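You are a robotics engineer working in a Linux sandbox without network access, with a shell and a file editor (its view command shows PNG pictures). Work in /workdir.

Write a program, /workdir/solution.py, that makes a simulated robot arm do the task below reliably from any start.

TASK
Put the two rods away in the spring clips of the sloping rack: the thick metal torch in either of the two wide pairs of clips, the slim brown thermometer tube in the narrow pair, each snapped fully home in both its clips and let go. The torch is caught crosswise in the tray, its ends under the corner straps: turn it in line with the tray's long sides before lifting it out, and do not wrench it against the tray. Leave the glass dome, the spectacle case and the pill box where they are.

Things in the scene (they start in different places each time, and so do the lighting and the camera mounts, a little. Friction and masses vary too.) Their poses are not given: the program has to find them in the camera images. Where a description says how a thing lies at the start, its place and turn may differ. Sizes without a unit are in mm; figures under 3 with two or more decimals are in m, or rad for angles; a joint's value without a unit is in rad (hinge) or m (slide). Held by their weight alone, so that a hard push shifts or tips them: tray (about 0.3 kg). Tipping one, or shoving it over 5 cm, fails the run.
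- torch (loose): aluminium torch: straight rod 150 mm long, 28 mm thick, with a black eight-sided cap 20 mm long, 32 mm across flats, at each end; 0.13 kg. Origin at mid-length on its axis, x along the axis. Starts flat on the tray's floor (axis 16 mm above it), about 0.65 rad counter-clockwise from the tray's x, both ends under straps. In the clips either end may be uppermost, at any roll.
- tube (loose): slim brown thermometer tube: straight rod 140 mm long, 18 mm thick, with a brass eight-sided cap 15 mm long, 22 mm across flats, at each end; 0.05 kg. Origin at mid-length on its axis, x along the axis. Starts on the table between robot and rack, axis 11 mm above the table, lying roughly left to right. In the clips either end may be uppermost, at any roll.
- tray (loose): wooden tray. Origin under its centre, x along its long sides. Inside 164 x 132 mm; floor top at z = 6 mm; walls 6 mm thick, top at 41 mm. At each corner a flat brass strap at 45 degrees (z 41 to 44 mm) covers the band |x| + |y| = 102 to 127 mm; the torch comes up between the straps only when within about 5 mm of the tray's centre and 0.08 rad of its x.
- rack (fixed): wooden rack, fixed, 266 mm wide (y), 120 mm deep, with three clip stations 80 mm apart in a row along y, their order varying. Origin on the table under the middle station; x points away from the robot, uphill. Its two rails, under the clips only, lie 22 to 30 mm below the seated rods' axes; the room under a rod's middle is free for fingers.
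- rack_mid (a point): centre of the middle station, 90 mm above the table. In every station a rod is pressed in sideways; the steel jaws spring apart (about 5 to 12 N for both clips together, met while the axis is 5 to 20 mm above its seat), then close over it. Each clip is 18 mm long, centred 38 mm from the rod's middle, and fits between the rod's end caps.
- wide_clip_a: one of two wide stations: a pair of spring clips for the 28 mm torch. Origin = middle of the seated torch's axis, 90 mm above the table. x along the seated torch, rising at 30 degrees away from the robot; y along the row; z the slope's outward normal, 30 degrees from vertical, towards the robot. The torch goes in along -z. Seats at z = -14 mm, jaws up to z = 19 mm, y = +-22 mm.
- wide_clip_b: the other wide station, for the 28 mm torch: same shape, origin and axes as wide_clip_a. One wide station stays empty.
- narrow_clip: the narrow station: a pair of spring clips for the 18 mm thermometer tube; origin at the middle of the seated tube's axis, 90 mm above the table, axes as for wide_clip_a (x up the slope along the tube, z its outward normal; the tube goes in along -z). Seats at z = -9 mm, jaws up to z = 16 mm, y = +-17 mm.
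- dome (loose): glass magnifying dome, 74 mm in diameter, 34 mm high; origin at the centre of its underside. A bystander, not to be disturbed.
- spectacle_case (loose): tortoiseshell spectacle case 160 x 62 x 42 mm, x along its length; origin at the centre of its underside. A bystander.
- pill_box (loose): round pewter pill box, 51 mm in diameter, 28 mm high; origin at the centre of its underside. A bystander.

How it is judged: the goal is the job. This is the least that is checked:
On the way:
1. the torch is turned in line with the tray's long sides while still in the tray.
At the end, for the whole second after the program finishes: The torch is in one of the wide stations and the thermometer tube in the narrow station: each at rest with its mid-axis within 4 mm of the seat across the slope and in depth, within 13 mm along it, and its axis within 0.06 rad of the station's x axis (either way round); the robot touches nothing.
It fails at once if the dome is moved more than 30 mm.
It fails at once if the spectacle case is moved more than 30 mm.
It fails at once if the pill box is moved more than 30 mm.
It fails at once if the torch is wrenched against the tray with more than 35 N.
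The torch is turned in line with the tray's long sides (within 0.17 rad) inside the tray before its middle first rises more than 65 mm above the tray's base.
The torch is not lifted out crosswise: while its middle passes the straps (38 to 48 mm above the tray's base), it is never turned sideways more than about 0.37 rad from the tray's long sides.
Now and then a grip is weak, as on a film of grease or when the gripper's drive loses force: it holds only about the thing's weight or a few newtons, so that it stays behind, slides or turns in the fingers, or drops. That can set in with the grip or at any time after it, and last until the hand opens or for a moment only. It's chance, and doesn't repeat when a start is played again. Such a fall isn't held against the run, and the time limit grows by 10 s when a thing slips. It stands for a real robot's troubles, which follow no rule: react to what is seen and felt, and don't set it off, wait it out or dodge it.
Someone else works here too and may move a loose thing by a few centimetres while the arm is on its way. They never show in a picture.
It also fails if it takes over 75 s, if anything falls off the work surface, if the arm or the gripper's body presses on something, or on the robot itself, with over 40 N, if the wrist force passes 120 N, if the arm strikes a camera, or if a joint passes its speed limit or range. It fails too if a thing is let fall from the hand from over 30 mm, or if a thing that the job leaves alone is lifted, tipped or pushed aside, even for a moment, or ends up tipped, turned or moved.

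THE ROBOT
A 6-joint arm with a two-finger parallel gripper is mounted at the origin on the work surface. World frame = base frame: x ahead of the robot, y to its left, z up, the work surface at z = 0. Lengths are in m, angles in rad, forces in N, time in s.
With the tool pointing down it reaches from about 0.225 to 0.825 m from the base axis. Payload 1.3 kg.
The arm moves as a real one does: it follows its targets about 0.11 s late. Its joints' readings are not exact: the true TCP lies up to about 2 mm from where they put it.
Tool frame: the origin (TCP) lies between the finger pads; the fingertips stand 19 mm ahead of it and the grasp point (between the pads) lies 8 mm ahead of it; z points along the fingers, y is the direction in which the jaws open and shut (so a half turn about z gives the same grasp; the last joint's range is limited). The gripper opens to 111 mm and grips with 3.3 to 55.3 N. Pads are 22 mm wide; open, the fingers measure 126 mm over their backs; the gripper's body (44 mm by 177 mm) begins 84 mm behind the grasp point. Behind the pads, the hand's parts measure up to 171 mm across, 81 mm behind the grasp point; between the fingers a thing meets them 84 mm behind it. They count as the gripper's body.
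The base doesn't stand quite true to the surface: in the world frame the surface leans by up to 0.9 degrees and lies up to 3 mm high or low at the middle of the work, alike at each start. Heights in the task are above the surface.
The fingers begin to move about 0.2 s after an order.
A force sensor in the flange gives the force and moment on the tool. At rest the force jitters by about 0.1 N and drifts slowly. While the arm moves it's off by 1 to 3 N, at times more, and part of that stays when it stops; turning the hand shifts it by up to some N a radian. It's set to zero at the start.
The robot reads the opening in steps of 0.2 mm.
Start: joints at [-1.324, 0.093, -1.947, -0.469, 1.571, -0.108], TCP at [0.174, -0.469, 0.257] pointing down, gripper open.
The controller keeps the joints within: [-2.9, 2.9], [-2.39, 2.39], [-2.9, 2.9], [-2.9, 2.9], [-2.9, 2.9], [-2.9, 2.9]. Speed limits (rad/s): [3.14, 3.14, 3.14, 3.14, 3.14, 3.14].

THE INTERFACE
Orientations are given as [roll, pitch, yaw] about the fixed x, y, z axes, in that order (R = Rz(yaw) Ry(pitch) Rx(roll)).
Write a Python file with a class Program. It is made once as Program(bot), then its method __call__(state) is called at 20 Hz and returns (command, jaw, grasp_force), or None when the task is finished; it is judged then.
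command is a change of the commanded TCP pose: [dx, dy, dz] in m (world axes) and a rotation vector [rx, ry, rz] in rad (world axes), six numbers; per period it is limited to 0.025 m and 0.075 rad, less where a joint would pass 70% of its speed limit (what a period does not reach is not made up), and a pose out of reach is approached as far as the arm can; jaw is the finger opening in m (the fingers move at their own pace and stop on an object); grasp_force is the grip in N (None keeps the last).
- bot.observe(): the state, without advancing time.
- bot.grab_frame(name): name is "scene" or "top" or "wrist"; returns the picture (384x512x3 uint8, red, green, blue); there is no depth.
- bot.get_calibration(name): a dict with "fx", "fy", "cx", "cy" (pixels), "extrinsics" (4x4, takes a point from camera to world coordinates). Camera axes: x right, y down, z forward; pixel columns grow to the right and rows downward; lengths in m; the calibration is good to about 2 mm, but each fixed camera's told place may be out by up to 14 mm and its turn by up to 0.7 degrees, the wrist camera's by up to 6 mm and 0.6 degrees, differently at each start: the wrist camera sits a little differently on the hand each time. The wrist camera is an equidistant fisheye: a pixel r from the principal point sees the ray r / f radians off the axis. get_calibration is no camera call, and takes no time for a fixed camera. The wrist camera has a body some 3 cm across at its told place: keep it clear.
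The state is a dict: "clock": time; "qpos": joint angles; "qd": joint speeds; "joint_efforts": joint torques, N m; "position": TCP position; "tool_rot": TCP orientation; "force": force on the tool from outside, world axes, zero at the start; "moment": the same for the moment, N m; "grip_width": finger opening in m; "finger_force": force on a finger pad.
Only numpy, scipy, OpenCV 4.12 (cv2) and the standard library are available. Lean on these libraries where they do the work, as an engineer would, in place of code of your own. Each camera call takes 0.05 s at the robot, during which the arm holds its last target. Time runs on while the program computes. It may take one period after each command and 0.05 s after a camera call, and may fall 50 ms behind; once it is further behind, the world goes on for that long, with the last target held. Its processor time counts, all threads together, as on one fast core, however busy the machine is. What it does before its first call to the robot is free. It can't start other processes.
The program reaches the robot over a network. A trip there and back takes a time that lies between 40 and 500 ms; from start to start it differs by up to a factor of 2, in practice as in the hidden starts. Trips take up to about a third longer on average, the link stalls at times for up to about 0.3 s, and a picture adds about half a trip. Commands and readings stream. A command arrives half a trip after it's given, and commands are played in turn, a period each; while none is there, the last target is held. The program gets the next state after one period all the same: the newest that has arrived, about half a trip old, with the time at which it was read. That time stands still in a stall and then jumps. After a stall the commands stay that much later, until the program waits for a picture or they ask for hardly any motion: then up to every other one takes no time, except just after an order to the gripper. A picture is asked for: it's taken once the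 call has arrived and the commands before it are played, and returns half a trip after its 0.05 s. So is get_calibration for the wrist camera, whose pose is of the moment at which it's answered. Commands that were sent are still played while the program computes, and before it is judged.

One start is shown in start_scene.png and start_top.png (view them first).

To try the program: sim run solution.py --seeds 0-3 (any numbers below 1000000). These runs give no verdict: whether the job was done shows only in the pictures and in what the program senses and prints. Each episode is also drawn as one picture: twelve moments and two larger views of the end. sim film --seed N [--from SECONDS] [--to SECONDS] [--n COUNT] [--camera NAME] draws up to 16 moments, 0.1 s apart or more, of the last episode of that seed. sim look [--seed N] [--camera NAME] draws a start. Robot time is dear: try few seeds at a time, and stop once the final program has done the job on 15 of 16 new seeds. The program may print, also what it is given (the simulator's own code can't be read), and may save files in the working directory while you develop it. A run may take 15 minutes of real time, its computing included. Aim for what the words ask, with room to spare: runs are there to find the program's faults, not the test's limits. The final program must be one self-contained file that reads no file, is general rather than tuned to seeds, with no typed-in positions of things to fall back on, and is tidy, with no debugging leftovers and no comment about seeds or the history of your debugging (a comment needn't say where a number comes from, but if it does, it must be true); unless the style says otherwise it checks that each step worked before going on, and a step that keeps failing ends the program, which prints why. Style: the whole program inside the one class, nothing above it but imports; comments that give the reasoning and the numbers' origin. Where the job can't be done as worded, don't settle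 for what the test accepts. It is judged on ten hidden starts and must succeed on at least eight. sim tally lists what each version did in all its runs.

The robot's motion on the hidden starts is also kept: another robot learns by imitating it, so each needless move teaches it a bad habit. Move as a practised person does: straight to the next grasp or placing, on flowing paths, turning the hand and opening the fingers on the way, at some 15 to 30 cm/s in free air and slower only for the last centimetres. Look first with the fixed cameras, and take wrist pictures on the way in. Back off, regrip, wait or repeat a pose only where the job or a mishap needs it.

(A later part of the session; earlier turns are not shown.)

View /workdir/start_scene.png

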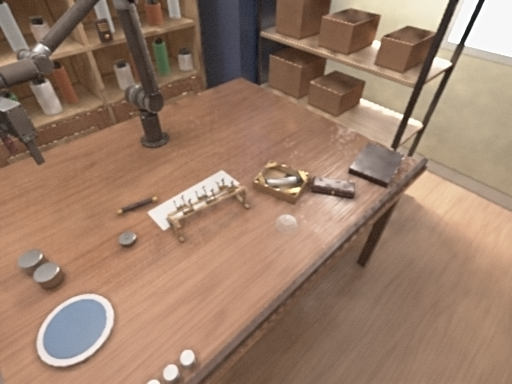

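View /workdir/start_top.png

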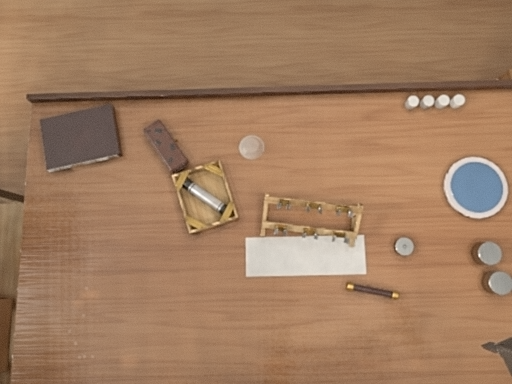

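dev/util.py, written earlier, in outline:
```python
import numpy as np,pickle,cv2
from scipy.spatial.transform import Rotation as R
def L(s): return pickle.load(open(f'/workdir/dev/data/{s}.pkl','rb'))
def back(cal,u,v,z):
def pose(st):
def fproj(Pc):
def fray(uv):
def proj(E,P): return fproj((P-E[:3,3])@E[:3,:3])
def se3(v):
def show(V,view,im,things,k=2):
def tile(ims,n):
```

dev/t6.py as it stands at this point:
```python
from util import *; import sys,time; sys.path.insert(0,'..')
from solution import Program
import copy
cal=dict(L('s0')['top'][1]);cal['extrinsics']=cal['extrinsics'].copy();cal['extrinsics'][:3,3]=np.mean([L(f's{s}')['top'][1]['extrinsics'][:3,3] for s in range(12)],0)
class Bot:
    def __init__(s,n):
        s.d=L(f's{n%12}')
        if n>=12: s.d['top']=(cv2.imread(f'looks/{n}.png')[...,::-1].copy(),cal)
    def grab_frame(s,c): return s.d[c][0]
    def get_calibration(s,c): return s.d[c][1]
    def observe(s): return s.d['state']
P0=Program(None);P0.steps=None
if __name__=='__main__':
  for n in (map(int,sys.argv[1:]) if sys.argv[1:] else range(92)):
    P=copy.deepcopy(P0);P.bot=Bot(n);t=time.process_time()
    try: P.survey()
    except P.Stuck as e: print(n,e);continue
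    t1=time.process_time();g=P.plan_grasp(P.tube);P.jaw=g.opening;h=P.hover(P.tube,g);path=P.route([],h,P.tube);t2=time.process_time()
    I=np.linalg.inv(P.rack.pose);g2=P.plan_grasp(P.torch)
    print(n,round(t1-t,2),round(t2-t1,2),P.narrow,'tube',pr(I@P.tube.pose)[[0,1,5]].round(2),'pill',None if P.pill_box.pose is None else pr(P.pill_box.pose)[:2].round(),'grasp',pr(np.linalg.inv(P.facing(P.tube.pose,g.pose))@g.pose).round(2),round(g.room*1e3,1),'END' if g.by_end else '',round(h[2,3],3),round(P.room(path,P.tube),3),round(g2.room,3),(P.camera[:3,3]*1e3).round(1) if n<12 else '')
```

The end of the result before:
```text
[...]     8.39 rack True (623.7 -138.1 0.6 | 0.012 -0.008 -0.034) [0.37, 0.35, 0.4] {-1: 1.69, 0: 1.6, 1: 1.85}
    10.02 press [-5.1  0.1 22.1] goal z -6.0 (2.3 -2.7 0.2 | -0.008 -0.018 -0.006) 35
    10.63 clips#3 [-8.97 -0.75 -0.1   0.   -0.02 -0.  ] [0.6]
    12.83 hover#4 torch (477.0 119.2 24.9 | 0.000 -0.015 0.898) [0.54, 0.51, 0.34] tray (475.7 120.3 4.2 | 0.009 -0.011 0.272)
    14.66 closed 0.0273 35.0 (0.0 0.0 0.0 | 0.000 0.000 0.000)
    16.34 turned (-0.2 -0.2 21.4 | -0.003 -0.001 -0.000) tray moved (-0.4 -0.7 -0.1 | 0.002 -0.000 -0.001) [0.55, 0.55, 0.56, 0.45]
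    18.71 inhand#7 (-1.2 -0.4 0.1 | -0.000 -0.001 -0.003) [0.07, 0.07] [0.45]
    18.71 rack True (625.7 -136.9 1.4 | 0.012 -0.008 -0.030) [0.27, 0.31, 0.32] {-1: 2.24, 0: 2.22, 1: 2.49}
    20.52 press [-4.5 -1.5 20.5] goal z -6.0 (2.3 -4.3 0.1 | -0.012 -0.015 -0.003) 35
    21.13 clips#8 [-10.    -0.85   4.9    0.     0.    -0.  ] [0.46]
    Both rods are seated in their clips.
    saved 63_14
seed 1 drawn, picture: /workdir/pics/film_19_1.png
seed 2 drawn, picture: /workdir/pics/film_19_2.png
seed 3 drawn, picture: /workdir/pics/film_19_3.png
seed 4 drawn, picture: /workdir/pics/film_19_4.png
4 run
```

```bash
cd /workdir/dev; cat > ov.py <<'E'
from util import *
from t6 import P0,Bot
import copy,sys
P=copy.deepcopy(P0);P.bot=Bot(0);P.survey()
def load(run,i):
    d=L('run_'+run);p=d['pics'][i];st=p['state'];P.state=st
    v=P.wrist_view(p['im'],p['pose'],[(P.hand_parts(st['grip_width']),pose(st))])
    P.narrow=p['narrow'];P.rack=P.racks[P.narrow]
    for t in (P.rack,P.tray,P.tube,P.torch): t.pose=p['things'][t.name]
    return p,v
def show(v,im,things,k=2):
    im=cv2.remap(im,*P.flatten,cv2.INTER_LINEAR)
    im=cv2.resize(im[...,::-1],None,fx=k,fy=k,interpolation=cv2.INTER_CUBIC)
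    for i,(m,p) in enumerate(things):
        Q,n,c=P.outline(v,m,p,things[:i]+things[i+1:])
        if len(Q):
            uv=P.project(v,p,Q);o,st=P.edges(v,uv,n,c,2);g=st*np.exp(-(o/1.5)**2)
            for u,a in zip(uv,g): cv2.circle(im,tuple(np.round((u+.5)*k-.5).astype(int)),1,(0,int(255*min(1,2*a)),int(255*min(1,2-2*a))),-1)
    return im
if __name__=='__main__':
  o=[]
  for run,i in (('67_3',7),('63_14',7),('61_19',7),('61_19',2)):
    p,v=load(run,i);rod=P.torch if i>4 else P.tube;e=P.hand()@p['in_hand']
    q,s=P.fit(v,rod.parts,e,P.HELD,[(P.rack.parts,P.rack.pose)],(4,2,2));P.see_rack(v,[(rod.parts,q)]);print(s)
    o.append(show(v,p['im'],[(rod.parts,q),(P.rack.parts,P.rack.pose)])[200:800,250:1200])
  cv2.imwrite('m.png',tile(o,2))
  for run,t0,t1,i in (('61_19',7.2,9.6,3),('63_14',18.2,20.7,8)):
    d=L('run_'+run);p,v=load(run,i);S=P.station(P.torch if i>4 else P.tube);f0=None
    for st,g,j in d['log']:
        if t0<st['clock']<t1:
            if f0 is None:f0=st['force']
            h=pose(st)@P0.tool_to_hand
            print(round(st['clock'],2),pr(np.linalg.inv(S)@g)[:3].round(1),pr(np.linalg.inv(S)@h).round(3),((st['force']-f0)@S[:3,:3]).round(1))
E
python3 ov.py
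```

View /workdir/dev/m.png

```text
0.3150377916262174
0.41599215418875396
0.4748095384143052
0.644787834294148
7.22 [-8.5 -2.4 60.3] [-32.627   6.87   62.823  -0.166   0.085  -0.291] [0. 0. 0.]
7.28 [-5.3 -3.6 60. ] [-27.903   5.051  62.353  -0.138   0.076  -0.236] [ 0.7 -1.1  1.2]
7.33 [-3.  -4.4 59.8] [-23.465   2.701  61.96   -0.112   0.066  -0.184] [-0.9  0.5  0.4]
7.38 [-1.6 -4.9 59.6] [-19.662  -1.01   61.727  -0.095   0.057  -0.135] [-0.4 -0.3  0.9]
7.42 [-0.9 -5.2 59.6] [-15.713  -2.952  61.313  -0.069   0.046  -0.092] [-0.6 -0.9  0.1]
7.47 [-0.7 -5.3 59.6] [-12.465  -5.017  61.073  -0.049   0.035  -0.056] [ 0.1 -0.4  0.5]
7.53 [-0.7 -5.3 59.6] [-10.009  -7.025  60.958  -0.034   0.027  -0.03 ] [0.8 0.1 0.5]
7.58 [-0.7 -5.3 59.6] [-8.49  -9.013 60.972 -0.025  0.02  -0.012] [ 0.4 -0.1  0.4]
7.62 [-0.7 -5.3 59.6] [ -7.659 -10.838  61.095  -0.019   0.016  -0.004] [-0.4 -0.1  0.4]
7.67 [-0.7 -5.3 59.6] [ -6.667 -11.609  61.09   -0.016   0.013  -0.001] [-0.4 -1.5  0.2]
7.72 [-0.7 -5.2 59.4] [-4.946 -9.388 60.973 -0.008  0.008  0.003] [-0.6 -0.1 -0.2]
7.99 [-0.8 -4.9 58.6] [-1.846 -6.218 60.224 -0.002  0.003  0.006] [-0.7 -0.7  0.5]
8.04 [-1.1 -4.3 56.9] [-1.642 -6.106 60.178 -0.001  0.002  0.006] [-0.1  0.   0.3]
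8.09 [-1.5 -3.3 54. ] [-1.334 -5.688 60.134  0.     0.001  0.006] [-0.   0.4  0.9]
8.14 [-2.  -2.2 50. ] [-1.018 -5.234 59.946  0.001  0.001  0.006] [-0.1  0.3  0.9]
8.19 [-2.5 -1.2 45.4] [-0.761 -4.609 59.303  0.001 -0.     0.006] [0.1 0.1 0.5]
8.24 [-2.8 -0.5 40.7] [-0.806 -4.224 57.92   0.001 -0.001  0.005] [-0.4  0.2  0.8]
8.29 [-2.9 -0.3 36.2] [-1.114 -3.677 55.462  0.001 -0.001  0.005] [-0.5  0.2  1. ]
8.34 [-2.9 -0.2 32.3] [-1.612 -2.682 51.92   0.001 -0.001  0.004] [-0.1  0.2  1. ]
8.39 [-2.9 -0.2 28.9] [-2.197 -1.527 47.583  0.001  0.     0.004] [ 0.1  0.2 -0. ]
8.44 [-2.9 -0.2 26. ] [-2.726 -0.766 42.964  0.001  0.001  0.004] [ 0.3 -0.5 -0.1]
8.49 [-2.9 -0.2 23.5] [-3.081 -0.329 38.441  0.001  0.002  0.003] [-0.  -0.7 -0.1]
8.54 [-2.9 -0.2 21. ] [-3.25  -0.08  34.312  0.001  0.002  0.003] [ 0.   0.3 -0.1]
8.59 [-2.9 -0.2 18.5] [-3.226 -0.024 30.762  0.001  0.002  0.003] [-0.3 -0.1 -0.6]
8.64 [-2.9 -0.2 16. ] [-3.178 -0.025 27.696  0.     0.001  0.003] [ 0.2 -0.6  0.1]
8.69 [-2.9 -0.2 13.5] [-3.025 -0.026 25.011  0.     0.001  0.003] [-0.3 -0.1  0.2]
8.74 [-2.9 -0.2 11. ] [-2.925 -0.048 22.47   0.     0.001  0.003] [-0.   0.1 -0.3]
8.79 [-2.9 -0.2  8.5] [-2.237 -1.637 21.011 -0.006 -0.002  0.003] [-0.3 -1.1  4.1]
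8.84 [-2.9 -0.2  6. ] [-1.882 -4.    19.043 -0.006 -0.003 -0.   ] [ 0.6 -0.8  2.9]
8.89 [-2.9 -0.2  3.5] [-2.721 -5.383 16.712 -0.002 -0.005 -0.006] [-1.2  0.6  6.2]
8.94 [-2.9 -0.2  1.3] [-2.131 -5.005 14.551 -0.006 -0.005 -0.003] [-0.5  0.2  5.6]
8.99 [-2.9 -0.2 -0.5] [-2.248 -4.337 11.469 -0.007 -0.002 -0.004] [ 0.2 -1.   3.9]
9.04 [-2.9 -0.2 -1.8] [-3.226 -4.573  8.144 -0.006  0.001 -0.005] [ 0.7 -1.6  0.4]
9.09 [-2.9 -0.2 -2.4] [-4.802 -4.399  4.577 -0.007  0.006 -0.005] [-0.3 -2.6 -1.2]
9.14 [-2.9 -0.2 -2.6] [-4.023 -4.736  4.088 -0.01   0.001 -0.005] [-3.4 -2.1  9.4]
9.19 [-2.9 -0.2 -2.7] [-1.824 -4.794  3.993 -0.011 -0.006 -0.004] [-3.8 -0.8 16. ]
9.24 [-2.9 -0.2 -2.7] [-0.492 -4.805  3.938 -0.012 -0.011 -0.004] [-4.9 -0.1 20.6]
9.29 [-2.9 -0.2 -2.7] [ 0.54  -4.806  3.935 -0.013 -0.015 -0.004] [-4.5 -0.3 21.1]
9.34 [-2.9 -0.2 -2.7] [ 1.031 -4.817  3.914 -0.013 -0.017 -0.004] [-4.6  0.1 21.5]
9.39 [-2.9 -0.2 -2.1] [ 1.253 -4.801  3.918 -0.014 -0.017 -0.004] [-4.7  0.  21.7]
9.53 [-2.9 -0.2 -0.2] [ 1.251 -4.823  3.917 -0.014 -0.018 -0.004] [-5.2 -0.1 22.1]
9.57 [-2.9 -0.2  1.9] [ 1.271 -4.849  3.923 -0.014 -0.018 -0.004] [-5.2 -0.1 21.9]
18.24 [-1.3 -1.  55.4] [-12.169  23.183  67.757   0.009   0.056   0.02 ] [0. 0. 0.]
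18.29 [-1.2 -1.1 55.3] [-9.861 12.99  64.362  0.002  0.04   0.008] [-1.7  0.6 -0.5]
18.34 [-1.2 -1.1 55.3] [-8.49   3.446 62.01  -0.005  0.027 -0.004] [-0.7 -0.4 -0. ]
18.39 [-1.2 -1.1 55.3] [-7.339 -2.303 60.347 -0.012  0.02  -0.009] [-1.5 -1.9  1.3]
18.44 [-1.2 -1.1 55.3] [-5.094 -1.566 59.134 -0.005  0.01  -0.008] [-0.4  1.3  1.4]
18.49 [-1.2 -1.1 55.1] [-3.637 -1.208 58.375 -0.004  0.006 -0.006] [-0.9  1.   1.3]
19.01 [-1.2 -1.  54.3] [-1.236  0.274 55.765 -0.001  0.    -0.002] [-0.4  1.2  1.1]
19.06 [-1.2 -0.8 52.5] [-1.267 -0.075 55.772 -0.001  0.    -0.002] [-0.6  1.3  1.1]
19.11 [-1.1 -0.5 49.4] [-1.279 -0.325 55.784 -0.001 -0.    -0.003] [-0.8  1.2  0.9]
19.16 [-1.  -0.2 45.2] [-1.286 -0.595 55.749 -0.002 -0.    -0.003] [-0.5  1.3  1.4]
19.21 [-0.9  0.1 40.4] [-1.136 -0.764 55.515 -0.002 -0.001 -0.003] [-0.8  1.2  1.5]
19.26 [-0.8  0.3 35.7] [-0.951 -0.837 54.644 -0.002 -0.001 -0.003] [-0.9  1.2  1.4]
19.31 [-0.8  0.4 31.4] [-0.843 -1.229 52.856 -0.002 -0.001 -0.003] [-0.3  1.   1.5]
19.36 [-0.8  0.4 27.6] [-0.902 -1.932 49.945 -0.002 -0.001 -0.003] [-0.6  1.5  2.2]
19.41 [-0.8  0.4 24.4] [-1.148 -2.569 45.991 -0.003 -0.    -0.002] [-1.   0.7  1.9]
19.46 [-0.8  0.4 21.7] [-1.314 -2.434 41.434 -0.002  0.    -0.001] [-1.3  1.8  1.5]
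19.51 [-0.8  0.4 19.1] [-1.429 -1.926 36.756 -0.002  0.001 -0.001] [-1.   1.2  1.4]
19.56 [-0.8  0.4 16.6] [-1.531 -1.531 32.393 -0.001  0.002 -0.   ] [-0.5  1.2  1.2]
19.61 [-0.8  0.4 14.1] [-1.524 -1.253 28.595 -0.001  0.002  0.   ] [-0.6  1.1  1.4]
19.66 [-0.8  0.4 11.6] [-1.435 -0.899 25.302 -0.001  0.002  0.001] [-0.7  1.   1.4]
19.71 [-0.8  0.4  9.1] [-1.138 -1.319 22.77  -0.004  0.001  0.001] [-0.9 -0.2  2.8]
19.76 [-0.8  0.4  6.6] [-0.221 -2.933 21.05  -0.006 -0.002  0.001] [-0.9  0.5  3.3]
19.81 [-0.8  0.4  4.1] [-0.31  -4.388 18.808 -0.003 -0.004 -0.004] [-1.4  2.6  6.4]
19.86 [-0.8  0.4  1.6] [ 0.314 -4.751 17.061 -0.001 -0.007 -0.005] [-1.1  1.5  7.4]
19.91 [-0.8  0.4 -0.8] [ 0.511 -4.067 14.37  -0.006 -0.005 -0.002] [-0.3  0.8  6.3]
19.96 [-0.8  0.4 -2.9] [ 0.16  -3.291 11.251 -0.007 -0.003 -0.001] [-0.   0.1  4.3]
20.01 [-0.8  0.4 -4.5] [-0.817 -3.421  7.978 -0.005  0.    -0.002] [ 0.8 -0.2  1.7]
20.06 [-0.8  0.4 -5.5] [-2.194 -3.526  4.502 -0.005  0.004 -0.003] [ 0.4 -0.9  0.1]
20.11 [-0.8  0.4 -6. ] [-3.322 -3.225  1.257 -0.008  0.008 -0.002] [-0.5 -1.  -0.7]
20.16 [-0.8  0.4 -6.1] [-2.697 -3.695  0.188 -0.008  0.004 -0.002] [-3.4 -0.3  9.1]
20.21 [-0.8  0.4 -6.1] [-0.197 -3.874  0.117 -0.011 -0.004 -0.   ] [-3.  -0.4 14.1]
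20.26 [-0.8  0.4 -6.1] [ 1.426 -3.886  0.069 -0.011 -0.009 -0.   ] [-4.4  0.2 18.6]
20.31 [-0.8  0.4 -6.1] [ 2.523 -3.892  0.03  -0.012 -0.012 -0.   ] [-4.5  0.1 20.5]
20.36 [-0.8  0.4 -6.1] [ 3.099 -3.886  0.017 -0.012 -0.014 -0.   ] [-4.9  0.2 21.7]
20.41 [-0.8  0.4 -5.5] [ 3.344 -3.897  0.012 -0.012 -0.015 -0.   ] [-4.8  0.7 21.5]
20.57 [-0.8  0.4 -3.6] [ 3.448 -3.895  0.017 -0.012 -0.015 -0.   ] [-4.9  0.6 21.4]
20.62 [-0.8  0.4 -1.5] [ 3.448 -3.864  0.01  -0.012 -0.015  0.   ] [-4.9  0.5 21.3]
20.67 [-0.8  0.4 -0.4] [ 3.432 -3.904  0.004 -0.012 -0.015 -0.   ] [-4.9  0.8 21.5]
```

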